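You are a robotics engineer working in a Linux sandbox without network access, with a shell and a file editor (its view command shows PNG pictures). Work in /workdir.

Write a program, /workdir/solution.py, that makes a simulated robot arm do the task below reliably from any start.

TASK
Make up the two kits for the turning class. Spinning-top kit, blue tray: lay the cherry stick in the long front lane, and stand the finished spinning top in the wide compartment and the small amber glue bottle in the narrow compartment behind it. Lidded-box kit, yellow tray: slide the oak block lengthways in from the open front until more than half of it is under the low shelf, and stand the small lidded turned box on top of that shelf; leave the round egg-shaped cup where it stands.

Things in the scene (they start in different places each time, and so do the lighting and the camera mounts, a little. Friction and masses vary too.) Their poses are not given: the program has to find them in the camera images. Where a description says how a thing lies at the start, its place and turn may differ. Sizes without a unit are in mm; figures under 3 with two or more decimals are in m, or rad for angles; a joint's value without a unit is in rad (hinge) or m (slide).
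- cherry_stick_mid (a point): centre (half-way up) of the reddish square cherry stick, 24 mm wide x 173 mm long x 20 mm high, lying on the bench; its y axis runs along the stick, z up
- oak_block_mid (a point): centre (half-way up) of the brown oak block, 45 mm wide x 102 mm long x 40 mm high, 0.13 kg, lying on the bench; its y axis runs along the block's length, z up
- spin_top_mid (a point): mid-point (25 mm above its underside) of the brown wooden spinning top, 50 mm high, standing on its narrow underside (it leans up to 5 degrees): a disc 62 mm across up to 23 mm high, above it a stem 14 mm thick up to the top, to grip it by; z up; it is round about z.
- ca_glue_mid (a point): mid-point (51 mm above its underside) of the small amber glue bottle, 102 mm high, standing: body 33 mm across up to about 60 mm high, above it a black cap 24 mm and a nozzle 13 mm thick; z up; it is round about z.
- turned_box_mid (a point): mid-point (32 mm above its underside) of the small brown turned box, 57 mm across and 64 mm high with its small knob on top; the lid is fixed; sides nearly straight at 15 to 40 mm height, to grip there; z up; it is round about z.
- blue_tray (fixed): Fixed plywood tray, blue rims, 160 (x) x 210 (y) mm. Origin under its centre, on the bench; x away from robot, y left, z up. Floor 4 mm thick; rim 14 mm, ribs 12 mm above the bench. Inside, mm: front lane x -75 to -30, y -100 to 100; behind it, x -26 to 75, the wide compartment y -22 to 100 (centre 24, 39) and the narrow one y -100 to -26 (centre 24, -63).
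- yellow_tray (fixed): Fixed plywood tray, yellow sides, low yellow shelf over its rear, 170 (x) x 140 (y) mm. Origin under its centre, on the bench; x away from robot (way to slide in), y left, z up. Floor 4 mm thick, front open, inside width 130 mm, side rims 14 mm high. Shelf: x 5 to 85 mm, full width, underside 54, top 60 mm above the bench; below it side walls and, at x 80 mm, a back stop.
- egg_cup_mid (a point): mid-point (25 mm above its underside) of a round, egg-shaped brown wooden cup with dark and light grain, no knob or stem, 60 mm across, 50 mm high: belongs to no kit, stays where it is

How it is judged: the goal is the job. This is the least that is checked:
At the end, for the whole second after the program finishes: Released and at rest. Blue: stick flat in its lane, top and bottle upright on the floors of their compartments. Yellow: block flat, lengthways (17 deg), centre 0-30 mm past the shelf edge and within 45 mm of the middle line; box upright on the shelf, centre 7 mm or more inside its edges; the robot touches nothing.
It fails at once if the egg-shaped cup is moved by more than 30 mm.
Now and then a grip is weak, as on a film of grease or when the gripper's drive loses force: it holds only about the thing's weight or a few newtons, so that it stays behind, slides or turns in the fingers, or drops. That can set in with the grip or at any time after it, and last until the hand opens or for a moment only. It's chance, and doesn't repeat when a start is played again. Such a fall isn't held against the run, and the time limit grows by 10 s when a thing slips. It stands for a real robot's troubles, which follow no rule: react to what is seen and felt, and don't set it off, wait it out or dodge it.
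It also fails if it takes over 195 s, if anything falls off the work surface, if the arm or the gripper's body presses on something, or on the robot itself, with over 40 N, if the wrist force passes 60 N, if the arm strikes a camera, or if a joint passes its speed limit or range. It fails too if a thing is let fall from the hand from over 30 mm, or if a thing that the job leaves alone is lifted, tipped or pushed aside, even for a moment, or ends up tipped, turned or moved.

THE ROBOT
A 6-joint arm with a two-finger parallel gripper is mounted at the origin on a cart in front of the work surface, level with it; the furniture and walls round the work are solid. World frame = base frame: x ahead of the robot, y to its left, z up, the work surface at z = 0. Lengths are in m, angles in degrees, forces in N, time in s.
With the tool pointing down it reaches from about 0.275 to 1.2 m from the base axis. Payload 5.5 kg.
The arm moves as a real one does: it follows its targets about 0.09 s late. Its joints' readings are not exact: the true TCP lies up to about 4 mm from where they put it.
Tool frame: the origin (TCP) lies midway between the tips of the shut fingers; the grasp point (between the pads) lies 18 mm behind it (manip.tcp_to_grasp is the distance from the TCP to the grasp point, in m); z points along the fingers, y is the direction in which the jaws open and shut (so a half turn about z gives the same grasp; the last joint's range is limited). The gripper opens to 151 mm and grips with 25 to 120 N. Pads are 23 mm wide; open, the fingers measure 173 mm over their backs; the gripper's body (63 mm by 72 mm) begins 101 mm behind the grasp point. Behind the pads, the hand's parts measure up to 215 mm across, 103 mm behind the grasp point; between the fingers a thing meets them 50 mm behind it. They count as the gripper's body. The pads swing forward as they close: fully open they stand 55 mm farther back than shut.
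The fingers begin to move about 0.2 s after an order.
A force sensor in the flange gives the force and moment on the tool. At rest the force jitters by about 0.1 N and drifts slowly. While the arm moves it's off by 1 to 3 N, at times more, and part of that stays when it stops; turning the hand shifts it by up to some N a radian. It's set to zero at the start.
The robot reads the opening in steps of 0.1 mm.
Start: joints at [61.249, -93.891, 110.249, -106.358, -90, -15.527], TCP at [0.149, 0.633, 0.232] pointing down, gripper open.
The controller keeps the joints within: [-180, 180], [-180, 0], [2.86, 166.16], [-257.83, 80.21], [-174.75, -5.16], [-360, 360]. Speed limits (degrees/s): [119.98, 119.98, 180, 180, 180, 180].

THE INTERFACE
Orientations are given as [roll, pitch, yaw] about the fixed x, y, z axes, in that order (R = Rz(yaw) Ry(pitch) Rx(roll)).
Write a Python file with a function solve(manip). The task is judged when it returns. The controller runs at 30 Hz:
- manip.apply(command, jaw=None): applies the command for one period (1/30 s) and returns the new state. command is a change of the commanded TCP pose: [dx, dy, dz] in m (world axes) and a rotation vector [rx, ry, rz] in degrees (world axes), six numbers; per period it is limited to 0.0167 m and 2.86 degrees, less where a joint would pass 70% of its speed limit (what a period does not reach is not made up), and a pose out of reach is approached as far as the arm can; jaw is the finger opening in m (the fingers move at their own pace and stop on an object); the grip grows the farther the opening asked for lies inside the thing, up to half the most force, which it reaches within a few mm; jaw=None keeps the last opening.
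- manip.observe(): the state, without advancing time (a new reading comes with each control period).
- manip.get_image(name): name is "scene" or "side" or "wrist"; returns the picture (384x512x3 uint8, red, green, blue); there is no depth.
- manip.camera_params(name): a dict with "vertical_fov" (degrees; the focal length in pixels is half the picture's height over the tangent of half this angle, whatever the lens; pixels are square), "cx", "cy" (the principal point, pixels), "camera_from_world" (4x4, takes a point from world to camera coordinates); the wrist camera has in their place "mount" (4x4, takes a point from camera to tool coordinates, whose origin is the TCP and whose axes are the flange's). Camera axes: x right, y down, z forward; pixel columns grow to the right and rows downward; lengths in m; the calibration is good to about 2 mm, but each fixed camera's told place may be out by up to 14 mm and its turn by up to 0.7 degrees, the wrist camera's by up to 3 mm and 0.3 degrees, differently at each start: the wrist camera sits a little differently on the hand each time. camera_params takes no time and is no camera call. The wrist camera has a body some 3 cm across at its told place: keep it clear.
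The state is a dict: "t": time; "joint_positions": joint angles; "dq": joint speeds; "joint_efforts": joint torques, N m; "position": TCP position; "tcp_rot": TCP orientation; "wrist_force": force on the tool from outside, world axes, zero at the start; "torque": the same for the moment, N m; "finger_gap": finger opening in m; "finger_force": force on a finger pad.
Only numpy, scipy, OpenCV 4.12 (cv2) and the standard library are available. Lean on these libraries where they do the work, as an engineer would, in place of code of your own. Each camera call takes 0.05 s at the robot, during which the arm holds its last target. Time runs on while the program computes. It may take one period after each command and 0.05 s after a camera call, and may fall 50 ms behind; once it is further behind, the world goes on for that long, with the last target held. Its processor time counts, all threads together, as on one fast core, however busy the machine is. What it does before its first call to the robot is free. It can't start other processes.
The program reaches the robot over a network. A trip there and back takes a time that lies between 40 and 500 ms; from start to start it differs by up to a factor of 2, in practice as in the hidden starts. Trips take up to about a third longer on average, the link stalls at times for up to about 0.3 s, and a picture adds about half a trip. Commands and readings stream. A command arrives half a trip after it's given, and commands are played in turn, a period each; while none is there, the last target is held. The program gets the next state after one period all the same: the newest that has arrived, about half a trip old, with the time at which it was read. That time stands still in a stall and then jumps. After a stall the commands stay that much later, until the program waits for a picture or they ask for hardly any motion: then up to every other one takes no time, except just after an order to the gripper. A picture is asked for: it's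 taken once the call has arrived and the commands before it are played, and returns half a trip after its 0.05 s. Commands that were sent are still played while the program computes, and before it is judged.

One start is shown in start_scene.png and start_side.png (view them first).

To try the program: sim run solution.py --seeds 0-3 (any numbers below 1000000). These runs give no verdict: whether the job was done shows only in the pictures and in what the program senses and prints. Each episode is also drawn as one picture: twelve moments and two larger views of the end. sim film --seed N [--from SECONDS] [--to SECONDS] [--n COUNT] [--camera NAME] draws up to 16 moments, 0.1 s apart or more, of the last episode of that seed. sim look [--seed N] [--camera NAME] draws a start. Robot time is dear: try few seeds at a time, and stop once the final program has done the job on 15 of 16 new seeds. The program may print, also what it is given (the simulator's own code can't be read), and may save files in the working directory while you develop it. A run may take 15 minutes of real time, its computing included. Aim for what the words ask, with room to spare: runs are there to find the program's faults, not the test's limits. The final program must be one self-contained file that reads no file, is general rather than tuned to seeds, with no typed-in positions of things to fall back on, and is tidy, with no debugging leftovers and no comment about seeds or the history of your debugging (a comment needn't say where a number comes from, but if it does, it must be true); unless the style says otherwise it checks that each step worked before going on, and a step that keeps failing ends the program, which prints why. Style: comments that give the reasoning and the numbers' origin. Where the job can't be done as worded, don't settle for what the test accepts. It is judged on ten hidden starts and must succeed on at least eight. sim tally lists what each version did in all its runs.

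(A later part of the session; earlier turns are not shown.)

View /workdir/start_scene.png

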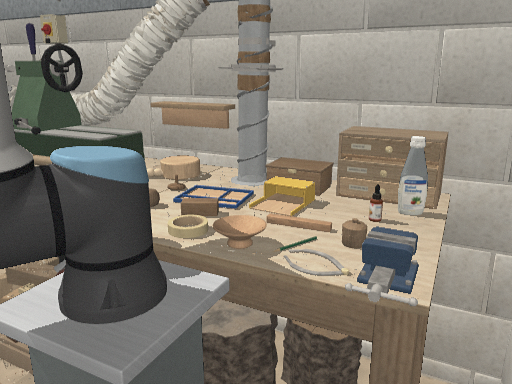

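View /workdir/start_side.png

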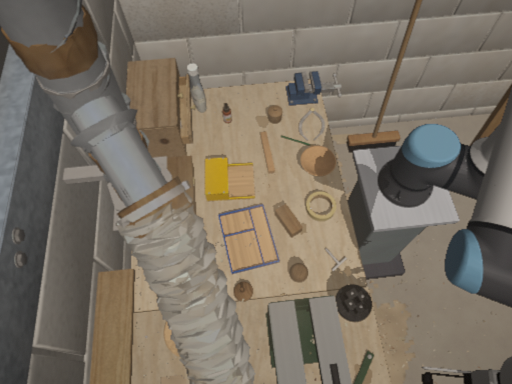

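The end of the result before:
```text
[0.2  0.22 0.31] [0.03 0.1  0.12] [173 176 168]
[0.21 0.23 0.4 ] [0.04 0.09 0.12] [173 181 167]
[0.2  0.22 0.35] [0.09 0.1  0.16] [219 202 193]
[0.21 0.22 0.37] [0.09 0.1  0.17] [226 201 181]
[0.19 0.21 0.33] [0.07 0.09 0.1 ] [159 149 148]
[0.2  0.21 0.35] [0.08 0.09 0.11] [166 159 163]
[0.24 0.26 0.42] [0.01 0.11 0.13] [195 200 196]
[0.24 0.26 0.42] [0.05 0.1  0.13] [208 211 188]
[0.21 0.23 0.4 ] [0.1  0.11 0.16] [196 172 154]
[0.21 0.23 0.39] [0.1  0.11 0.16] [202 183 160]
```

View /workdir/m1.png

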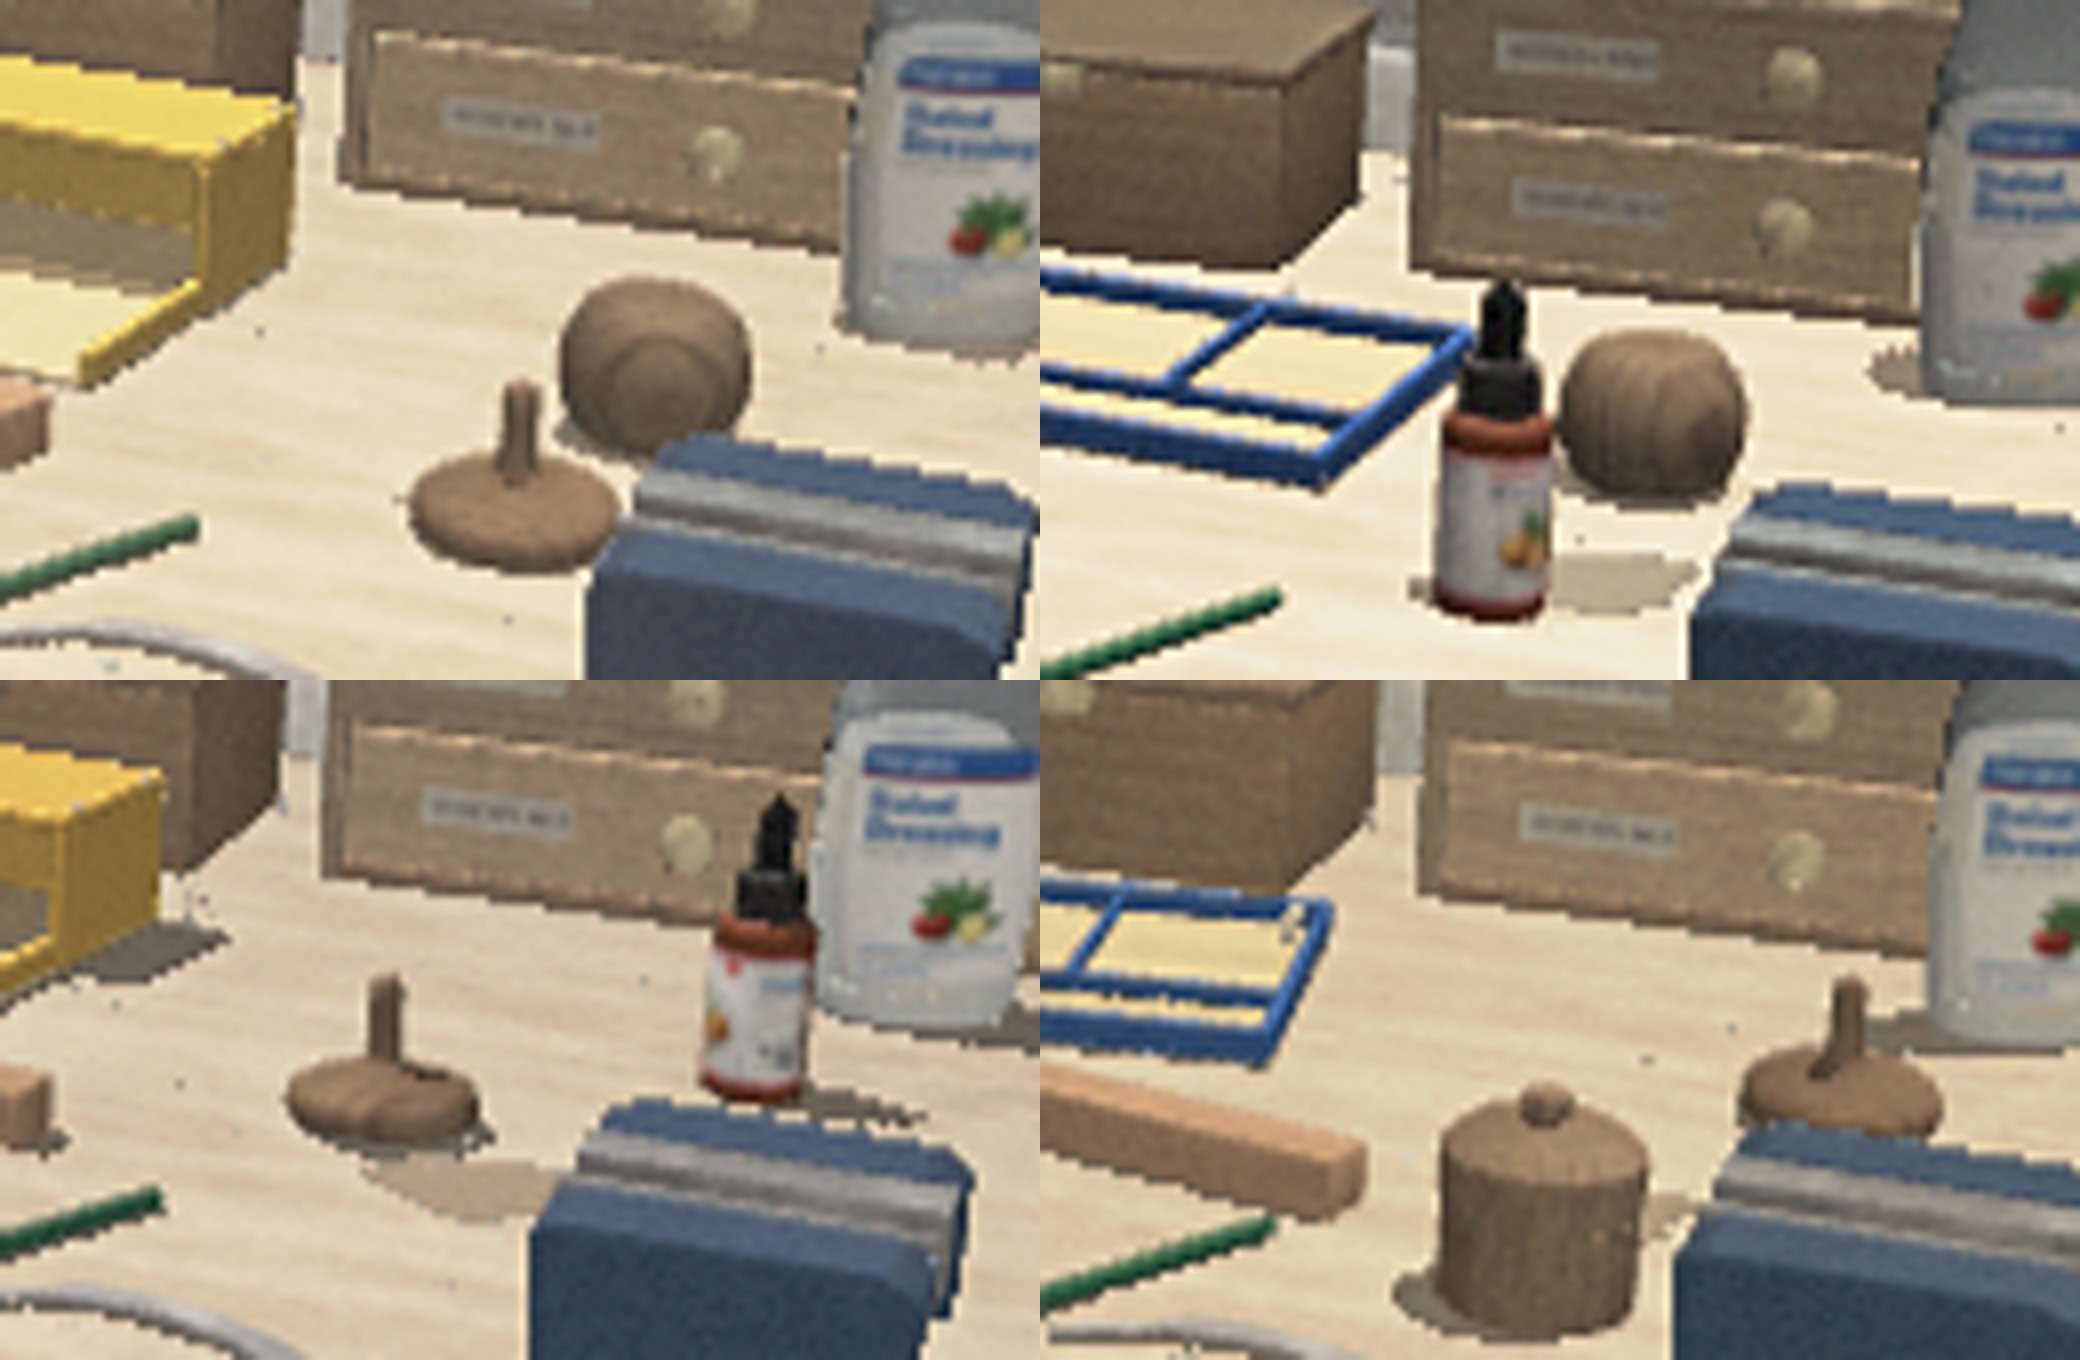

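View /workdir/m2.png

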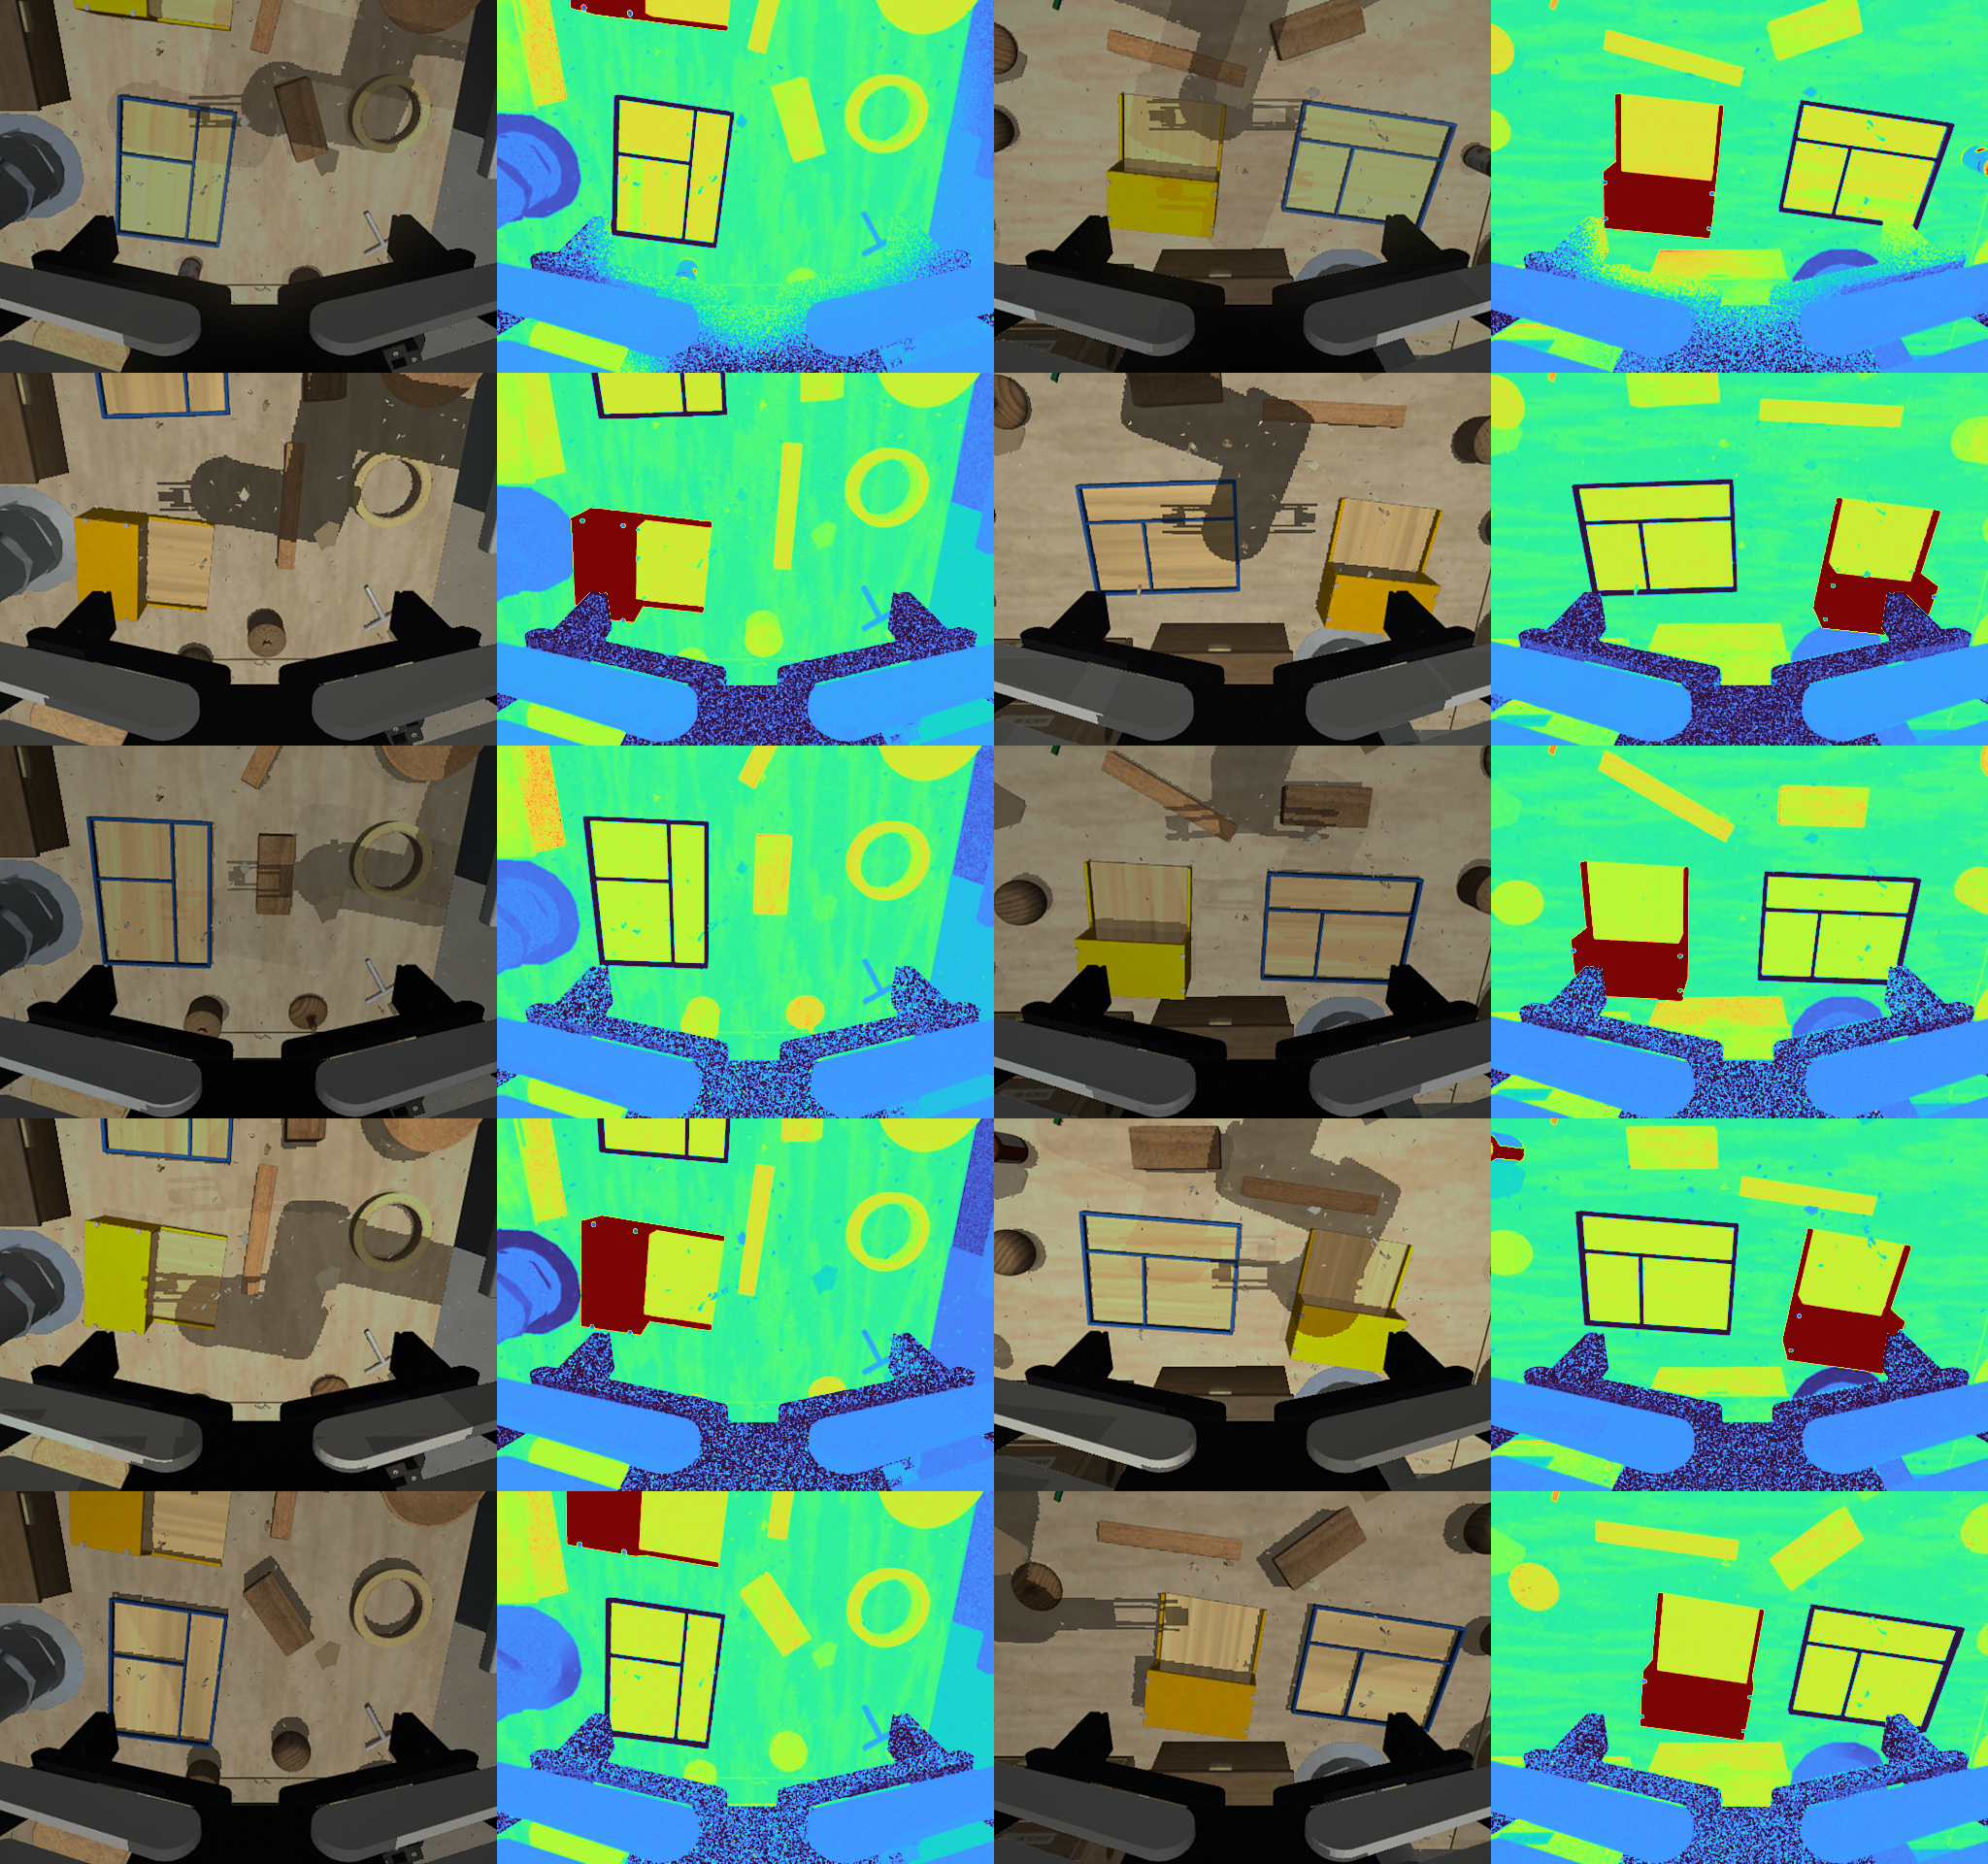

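```bash
cd /workdir; cat > dev/vision.py <<'E'
import numpy as np
import cv2
from scipy.ndimage import map_coordinates
from scipy.optimize import linear_sum_assignment
from scipy.spatial.transform import Rotation

MM = 0.001
UP = np.array([0.0, 0.0, 1.0])


class Failure(Exception):
    """A step that cannot be completed; its text is printed as the reason."""


# ---------------------------------------------------------------- geometry

def pose(position=(0, 0, 0), yaw=0.0, pitch=0.0, roll=0.0):
    T = np.eye(4)
    T[:3, :3] = Rotation.from_euler("xyz", [roll, pitch, yaw], degrees=True).as_matrix()
    T[:3, 3] = position
    return T


def transform(T, points):
    return np.asarray(points) @ T[:3, :3].T + T[:3, 3]


def heading(vector):
    return np.degrees(np.arctan2(vector[1], vector[0]))


def wrap(angle, period=360.0):
    return (angle + period / 2) % period - period / 2


def nudged(T, twist):
    """T shifted by twist[:3] and turned about its own origin by twist[3:]."""
    out = T.copy()
    out[:3, :3] = Rotation.from_rotvec(twist[3:]).as_matrix() @ T[:3, :3]
    out[:3, 3] += twist[:3]
    return out


def cuboid(x0, x1, y0, y1, z0, z1):
    return MM * np.array([(x, y, z) for x in (x0, x1) for y in (y0, y1) for z in (z0, z1)], float)


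def turned(*profile):
    """Points on a solid of revolution, from (radius, height) pairs in mm."""
    a = np.linspace(0, 2 * np.pi, 28, endpoint=False)
    return MM * np.vstack([np.c_[r * np.cos(a), r * np.sin(a), np.full_like(a, z)] for r, z in profile])


# Every shape is a union of convex parts. Trays have their origin as in the task,
# loose things at their mid-point. Sizes are the task's; the curves in between
# were read from camera pictures.
SHELF = cuboid(5, 85, -70, 70, 54, 60)
SHAPES = {
    "blue tray": [cuboid(-80, -75, -105, 105, 4, 14), cuboid(75, 80, -105, 105, 4, 14),
                  cuboid(-80, 80, -105, -100, 4, 14), cuboid(-80, 80, 100, 105, 4, 14),
                  cuboid(-30, -26, -100, 100, 4, 12), cuboid(-26, 75, -26, -22, 4, 12)],
    "yellow tray": [SHELF, cuboid(80, 85, -70, 70, 4, 54),
                    cuboid(5, 85, -70, -65, 4, 54), cuboid(5, 85, 65, 70, 4, 54),
                    cuboid(-85, 5, -70, -65, 4, 14), cuboid(-85, 5, 65, 70, 4, 14)],
    "stick": [cuboid(-12, 12, -86.5, 86.5, -10, 10)],
    "block": [cuboid(-22.5, 22.5, -51, 51, -20, 20)],
    "top": [turned((8, -25), (27, -17), (31, -13), (30, -10), (20, -5), (7, -2)), turned((6, -2), (6, 24))],
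    "box": [turned((26, -32), (28, -17), (28.5, 10), (27, 14), (10, 22)), turned((5, 22), (7, 27), (4, 32))],
    "bottle": [turned((15.5, -51), (16.5, -48), (16.5, 5), (13, 10)), turned((12, 10), (11.5, 26)),
               turned((6.5, 26), (6.5, 45), (2, 51))],
    "cup": [turned((14, -25), (24, -16), (29, -6), (30, 2), (28, 11), (22, 20), (14, 25))],
}
COLOUR = {"blue tray": "blue", "yellow tray": "yellow", "bottle": "bottle",
          "stick": "wood", "block": "wood", "top": "wood", "box": "wood", "cup": "wood"}


def lowest(name, T):
    return min(transform(T, part)[:, 2].min() for part in SHAPES[name])


def resting(name, xy, yaw=0.0, floor=0.0, pitch=0.0, roll=0.0):
    """Pose of a thing that rests on a level surface at height floor."""
    T = pose((xy[0], xy[1], 0), yaw, pitch, roll)
    T[2, 3] = floor - lowest(name, T)
    return T


# ---------------------------------------------------------------- vision

class Camera:
    def __init__(self, params):
        self.focal = 192 / np.tan(np.radians(params["vertical_fov"]) / 2)
        self.centre = np.array([params["cx"], params["cy"]])
        self.told_mount = np.array(params["mount"], float)
        self.mount = self.told_mount.copy()


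# Outline of the open hand in the wrist picture, with 10 px to spare for the mount's play.
OPEN_HAND = np.array([(0, 262), (52, 252), (86, 216), (122, 216), (128, 266), (240, 294), (240, 312),
                      (272, 312), (272, 294), (386, 266), (392, 216), (428, 216), (462, 252),
                      (511, 262), (511, 383), (0, 383)], np.int32)


class View:
    """A wrist picture, split into colour classes, and the tool pose it was taken from.

    Ratios of colour channels do not change in shadow, and taking them relative
    to the bench, which fills most of the picture, removes the light's tint.
    """

    def __init__(self, camera, image, tool):
        self.camera, self.tool = camera, tool
        self.free = cv2.fillPoly(np.ones(image.shape[:2], np.uint8), [OPEN_HAND], 0)
        smooth = cv2.GaussianBlur(image.astype(np.float32), (0, 0), 0.7)
        log = np.log(smooth + 2)
        rg, gb = log[..., 0] - log[..., 1], log[..., 1] - log[..., 2]
        a, b = rg[:216:3, ::3], gb[:216:3, ::3]
        bench = (b > 0.12) & (b < 0.33) & (a > 0) & (a < 0.2)
        if bench.sum() < 200:
            raise Failure("the wrist camera does not see the bench")
        # Overexposure only lowers the bench's redness, hence a high percentile.
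        red, warm = rg - np.percentile(a[bench], 70), gb - np.median(b[bench])
        blue = (red + warm < -0.65) & (smooth[..., 2] > 20)
        yellow = (warm > 0.6) & (red < 0.3) & (smooth[..., 1] > 25)
        near_tray = cv2.dilate((blue | yellow).astype(np.uint8), np.ones((3, 3))) > 0
        grey = (red + warm < -0.2) & ~near_tray
        black = smooth.max(axis=2) < 0.22 * np.median(smooth[:216:3, ::3, 0][bench])
        self.red, self.warm = red, warm
        self.masks = {"blue": blue, "yellow": yellow, "amber": (red > 0.42) & (smooth[..., 0] > 25),
                      "wood": (red > 0.10) & (red < 0.42) & (warm > 0.03) & ~yellow,
                      "bottle": ((red > 0.25) | grey | black) & ~yellow & ~blue}
        self.fields = {}

    def field(self, colour):
        """Signed distance in px to the edge of a colour class (negative inside), and its gradient."""
        if colour not in self.fields:
            mask = self.masks[colour].astype(np.uint8)
            if colour in ("wood", "bottle"):
                # Wood chips and the bench's seam are specks and thin lines; things are solid.
                mask = cv2.morphologyEx(cv2.medianBlur(mask, 3), cv2.MORPH_CLOSE, np.ones((3, 3)))
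                mask = cv2.medianBlur(mask, 5)
            d = cv2.distanceTransform(1 - mask, cv2.DIST_L2, 3) - cv2.distanceTransform(mask, cv2.DIST_L2, 3)
            d = np.clip(d, -60, 60)
            d -= 0.5 * np.sign(d)
            self.fields[colour] = (d, cv2.Sobel(d, -1, 1, 0, scale=0.125), cv2.Sobel(d, -1, 0, 1, scale=0.125))
        return self.fields[colour]

    def eye(self):
        return self.tool @ self.camera.mount

    def project(self, points):
        eye = self.eye()
        local = (points - eye[:3, 3]) @ eye[:3, :3]
        local[..., 2] = np.maximum(local[..., 2], 0.02)
        return self.camera.focal * local[..., :2] / local[..., 2:] + self.camera.centre, local

    def sees(self, uv):
        u, v = np.rint(uv[..., 0]).astype(int), np.rint(uv[..., 1]).astype(int)
        inside = (u > 1) & (u < 510) & (v > 1) & (v < 382)
        return inside & (self.free[np.clip(v, 0, 383), np.clip(u, 0, 511)] > 0)

    def outline(self, parts, hidden_by=()):
        """World points, some 4 px apart, along the visible silhouette of convex parts."""
        hulls = []
        for part in [*parts, *hidden_by]:
            uv = self.project(part)[0]
            order = cv2.convexHull(uv.astype(np.float32), returnPoints=False)[:, 0]
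            order = np.r_[order, order[0]]
            hulls.append((part[order], uv[order]))
        found = []
        for i, (corners, uv) in enumerate(hulls[:len(parts)]):
            arc = np.r_[0, np.cumsum(np.linalg.norm(np.diff(uv, axis=0), axis=1))]
            at = np.linspace(0, arc[-1], int(np.clip(arc[-1] / 4, 8, 120)), endpoint=False)
            points = np.stack([np.interp(at, arc, c) for c in corners.T], axis=1)
            pixels = self.project(points)[0]
            keep = self.sees(pixels)
            for j, (_, other) in enumerate(hulls):
                if j != i and keep.any():
                    edge = np.diff(other, axis=0)
                    inward = np.c_[-edge[:, 1], edge[:, 0]] / (np.linalg.norm(edge, axis=1)[:, None] + 1e-9)
                    keep &= (pixels @ inward.T - (other[:-1] * inward).sum(axis=1)).min(axis=1) < -0.3
            found.append(points[keep])
        return np.vstack(found)

    def misfit(self, colour, points):
        """Distance in px of world points from the colour's edge, and its derivative by position."""
        uv, local = self.project(points)
        d, du, dv = (map_coordinates(f, uv.T[::-1], order=1, mode="nearest") for f in self.field(colour))
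        slope = np.c_[du, dv, -(du * local[:, 0] + dv * local[:, 1]) / local[:, 2]]
        return d, (slope * self.camera.focal / local[:, 2:]) @ self.eye()[:3, :3].T


SLIDE = np.eye(6)[[0, 1, 5]]        # freedoms of a thing on a level surface: x, y, yaw
ANY = np.eye(6)


def silhouette_terms(name, T, view, hidden_by=()):
    points = view.outline([transform(T, part) for part in SHAPES[name]], hidden_by)
    d, slope = view.misfit(COLOUR[name], points)
    return points, d, slope


def fit(name, T, views, freedoms=SLIDE, hidden_by=(), scales=(8, 5, 3, 2, 1.2, 1, 1)):
    """Move a shape until its silhouette lies on its colour's edges in all views.

    Gauss-Newton with Cauchy weights that narrow from step to step. Returns the
    pose and the mean misfit in px, each point counting for at most 4 px.
    """
    views = [v for v in views if v.sees(v.project(transform(T, np.vstack(SHAPES[name])))[0]).mean() > 0.25]
    # Damping in units of 1 cm and 0.2 rad keeps unseen freedoms (a round thing's yaw) still.
    damping = freedoms @ np.diag([1e4] * 3 + [25.0] * 3) @ freedoms.T * 3
    for scale in scales:
        terms = [silhouette_terms(name, T, v, hidden_by) for v in views]
        if sum(len(t[1]) for t in terms) < 12:
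            return T, np.inf
        points, d, slope = (np.concatenate(x) for x in zip(*terms))
        J = np.c_[slope, np.cross(points - T[:3, 3], slope)] @ freedoms.T
        w = 1 / (1 + (d / scale) ** 2)
        T = nudged(T, -np.linalg.solve(J.T * w @ J + damping, J.T * w @ d) @ freedoms)
    return T, np.minimum(abs(d), 4).mean()


def calibrate(camera, trays, views):
    """Refine the camera's mount together with the trays' poses.

    A mount error turns with the hand while the trays stay, so views from two
    hand yaws tell them apart. The prior is the stated play of the mount.
    """
    prior = np.r_[np.zeros(3 * len(trays)), [1 / 0.002 ** 2] * 3, [1 / np.radians(0.2) ** 2] * 3]
    x = np.zeros(len(prior))
    for _ in range(4):
        H, g = np.diag(prior), prior * x
        for k, (name, T) in enumerate(trays.items()):
            for view in views:
                points, d, slope = silhouette_terms(name, T, view)
                J = np.zeros((len(d), len(x)))
                J[:, 3 * k:3 * k + 3] = np.c_[slope, np.cross(points - T[:3, 3], slope)] @ SLIDE.T
                J[:, -6:-3] = -slope @ view.tool[:3, :3]
                J[:, -3:] = -np.cross(points - view.eye()[:3, 3], slope) @ view.tool[:3, :3]
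                w = 0.1 / (1 + d ** 2)      # neighbouring edge points are far from independent
                H, g = H + J.T * w @ J, g + J.T * w @ d
        step = -np.linalg.solve(H, g)
        x += step
        for k, name in enumerate(trays):
            trays[name] = nudged(trays[name], step[3 * k:3 * k + 3] @ SLIDE)
        camera.mount = nudged(camera.told_mount, x[-6:])


CELL = 0.003
GRID = np.stack(np.meshgrid(np.arange(0.22, 0.76, CELL), np.arange(-0.52, 0.40, CELL), indexing="ij"), -1)


def blobs(views, colour, height, min_area, bridge=1):
    """Patches of a level plane over the bench that most views show in a colour: a list of xy points."""
    points = np.dstack([GRID, np.full(GRID.shape[:2], height)]).astype(np.float32)
    votes, seen = np.zeros(GRID.shape[:2]), np.zeros(GRID.shape[:2])
    for view in views:
        uv = view.project(points)[0].astype(np.float32)
        layers = np.dstack([view.free, view.free & view.masks[colour]])
        sample = cv2.remap(layers, uv, None, cv2.INTER_NEAREST)
        seen += sample[..., 0]
        votes += sample[..., 1]
    mask = cv2.morphologyEx((votes > 0.55 * seen).astype(np.uint8), cv2.MORPH_CLOSE, np.ones((bridge, bridge)))
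    count, labels, stats, _ = cv2.connectedComponentsWithStats(mask)
    return [GRID[labels == i] for i in range(1, count) if stats[i, cv2.CC_STAT_AREA] * CELL ** 2 >= min_area]


def rectangle(points):
    """Centre, (short, long) sides and heading of the long side of the least enclosing rectangle."""
    centre, (a, b), angle = cv2.minAreaRect(points.astype(np.float32))
    return np.array(centre), (min(a, b), max(a, b)), angle if a > b else angle + 90


def best_fit(name, starts, views, **options):
    return min((fit(name, T, views, **options) for T in starts), key=lambda r: r[1], default=(None, np.inf))


def find_trays(views):
    starts = {"blue tray": [], "yellow tray": []}
    for patch in blobs(views, "blue", 0.010, 0.001, bridge=5):
        centre, (short, long), angle = rectangle(patch)
        if 0.13 < short < 0.19 and 0.18 < long < 0.25:
            starts["blue tray"].append(pose((*centre, 0), wrap(angle + 90, 180)))
    for patch in blobs(views, "yellow", 0.058, 0.005):
        # The core of the patch is the shelf top, whose centre lies 45 mm behind the origin.
        centre, _, angle = rectangle(patch)
        starts["yellow tray"] += [pose((*np.median(patch, axis=0), 0), yaw) @ pose((-0.045, 0, 0))
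                                  for yaw in (wrap(angle, 90), 0)]
    trays = {}
    for name in starts:
        trays[name], error = best_fit(name, starts[name], views)
        if error > 1.8:
            raise Failure(f"the {name} was not found")
    return trays
E
cat > dev/t1.py <<'E'
import sys,pickle,glob,time
from vision import *
from mont import mont
np.set_printoptions(precision=4,suppress=True)
def load(f):
    D=pickle.load(open(f,'rb')); cam=Camera(D['par']['wrist']); V=[]
    for im,s in (D['views'][1:13] if 's0' in f else D['views']):
        r=s['tcp_rot']; v=View(cam,im,pose(s['position'],r[2],r[1],r[0])); v.im=im; V.append(v)
    return D,cam,V
def draw(v,things):
    im=v.im.copy()
    for n,T in things.items():
        for u in v.project(v.outline([transform(T,p) for p in SHAPES[n]]))[0]: im[int(round(u[1])),int(round(u[0]))]=(255,0,255)
    return im
if __name__=='__main__':
  o=[]
  for f in sorted(glob.glob('data/[ts]*.pkl')):
    t=time.process_time(); D,cam,V=load(f); t1=time.process_time()
    tr=find_trays(V); e0=[fit(n,T,V,scales=(1,))[1] for n,T in tr.items()]; t2=time.process_time(); calibrate(cam,tr,V); t3=time.process_time()
    print(f,np.array([t1-t,t2-t1,t3-t2]),np.array(e0),np.array([fit(n,T,V,scales=(1,))[1] for n,T in tr.items()]),(cam.mount-cam.told_mount)[:3,3]*1e3,Rotation.from_matrix(cam.mount[:3,:3]@cam.told_mount[:3,:3].T).as_rotvec(degrees=True))
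    for n,T in tr.items(): print('  ',n,T[:2,3],heading(T[:,0]).round(1), np.array([(fit(n,T,[v],scales=(1,1))[0]-T)[:2,3]*1e3 for v in V]).round(1).tolist())
    for v in V[1],V[4],V[7]:
        m=np.dstack([v.field('wood')[0]<0,v.field('bottle')[0]<0,v.masks['blue']|v.masks['yellow']]).astype('u1')*255
        o+=[m//(2-v.free[...,None])]
    o+=[draw(V[6],tr)]
  mont(o,'m1.png',4)
E
OMP_NUM_THREADS=1 python3 dev/t1.py
```

View /workdir/m1.png

```text
data/s0.pkl [0.213  0.6197 0.2552] [1.267  1.2317] [1.0041 1.0795] [-1.1427 -2.3733  2.487 ] [-0.3699  0.0749  0.0651]
   blue tray [ 0.6171 -0.092 ] 9.3 [[-0.2, -0.5], [0.1, -0.4], [-0.2, 0.2], [0.0, 0.3], [0.0, 0.0], [-0.1, 0.2], [-0.1, 0.1], [0.0, 0.1], [0.0, 0.0], [0.0, 0.0], [0.6, -0.2], [-0.2, -0.2]]
   yellow tray [0.6395 0.1397] -1.7 [[0.9, -0.5], [-0.0, -0.1], [-0.4, -0.2], [0.0, 0.0], [0.0, 0.0], [0.0, 0.0], [-0.3, -0.0], [0.1, 0.1], [-0.1, 0.1], [1.8, 0.4], [0.1, 4.0], [0.0, 0.0]]
data/t58550359.pkl [0.194  0.6039 0.219 ] [0.8035 0.6784] [0.7208 0.5218] [-0.2304 -0.9013  0.6322] [-0.1918  0.0708  0.2489]
   blue tray [0.6143 0.1482] -8.8 [[0.3, 0.2], [-0.1, -0.3], [-0.1, 0.0], [0.0, 0.0], [-0.3, -0.2], [-0.2, -0.2], [-0.2, -0.1], [0.0, 0.2], [0.1, -0.3]]
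   yellow tray [ 0.6028 -0.1248] -6.8 [[0.0, 0.0], [0.4, -0.5], [-0.5, 0.2], [0.3, 0.4], [0.1, 0.1], [-0.1, 0.4], [0.0, 0.1], [0.3, -0.2], [1.6, -1.0]]
data/t59782837.pkl [0.1191 0.5282 0.2174] [0.8815 0.5688] [0.5634 0.4375] [-0.2783 -1.8715  2.8589] [-0.3248  0.119   0.1227]
   blue tray [ 0.6102 -0.1351] 1.7 [[0.0, 0.0], [0.1, -0.0], [-0.1, 0.0], [0.0, 0.2], [-0.3, 0.1], [0.1, 0.4], [-0.0, -0.1], [0.1, -0.2], [0.2, -1.0]]
   yellow tray [0.6451 0.1667] -7.2 [[0.2, -0.0], [-0.3, -0.1], [0.0, 0.0], [0.0, 0.0], [0.0, 0.0], [-0.6, -0.1], [-0.0, 0.1], [-0.1, 0.5], [0.7, -0.2]]
data/t6.pkl [0.1447 0.4954 0.2065] [0.8517 1.1078] [0.5903 0.4779] [-0.2536 -1.6466  3.9239] [-0.2073  0.1416  0.2292]
   blue tray [0.6372 0.1096] -2.7 [[0.4, 0.1], [-0.1, -0.1], [-0.5, -0.4], [0.0, 0.0], [0.0, 0.0], [0.1, 0.1], [-0.1, 0.2], [0.1, 0.4], [-0.1, -0.4]]
   yellow tray [ 0.6279 -0.1681] -3.5 [[0.0, 0.0], [0.0, 0.0], [-0.4, 0.0], [0.0, 0.4], [0.4, -0.1], [0.1, 0.5], [0.3, -0.4], [-0.0, -0.4], [1.5, -2.3]]
data/t60724359.pkl [0.1159 0.5681 0.1931] [0.7068 0.6907] [0.5329 0.4195] [-1.5249 -2.5324  0.9959] [-0.1939 -0.0114  0.0044]
   blue tray [ 0.5994 -0.1379] -4.5 [[0.0, 0.0], [0.1, 0.0], [-0.1, -0.0], [0.1, -0.0], [-0.3, 0.1], [0.1, 0.5], [0.0, 0.0], [0.1, -0.1], [-0.1, -0.9]]
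   yellow tray [0.6295 0.1212] -9.4 [[0.2, 0.2], [-0.3, -0.1], [-0.2, -0.9], [0.0, 0.0], [0.0, 0.0], [-0.4, -0.1], [-0.0, 0.3], [-0.0, 0.4], [1.0, -0.4]]
data/t68564328.pkl [0.118  0.6117 0.198 ] [0.9044 0.8611] [0.5882 0.4208] [ 1.4523 -1.4386  1.5929] [-0.0341  0.117   0.0399]
   blue tray [0.6283 0.1613] -8.5 [[0.1, 0.3], [-0.2, -0.0], [-0.1, -0.7], [0.0, 0.0], [-0.4, -0.9], [0.2, 0.1], [-0.0, 0.2], [0.1, 0.3], [-0.2, -0.4]]
   yellow tray [ 0.6144 -0.076 ] -9.2 [[0.0, 0.0], [-0.2, -0.0], [-0.7, 0.2], [-0.1, -0.2], [0.3, 0.1], [0.1, 0.5], [-0.1, 0.0], [0.5, -0.2], [0.8, -1.1]]
```

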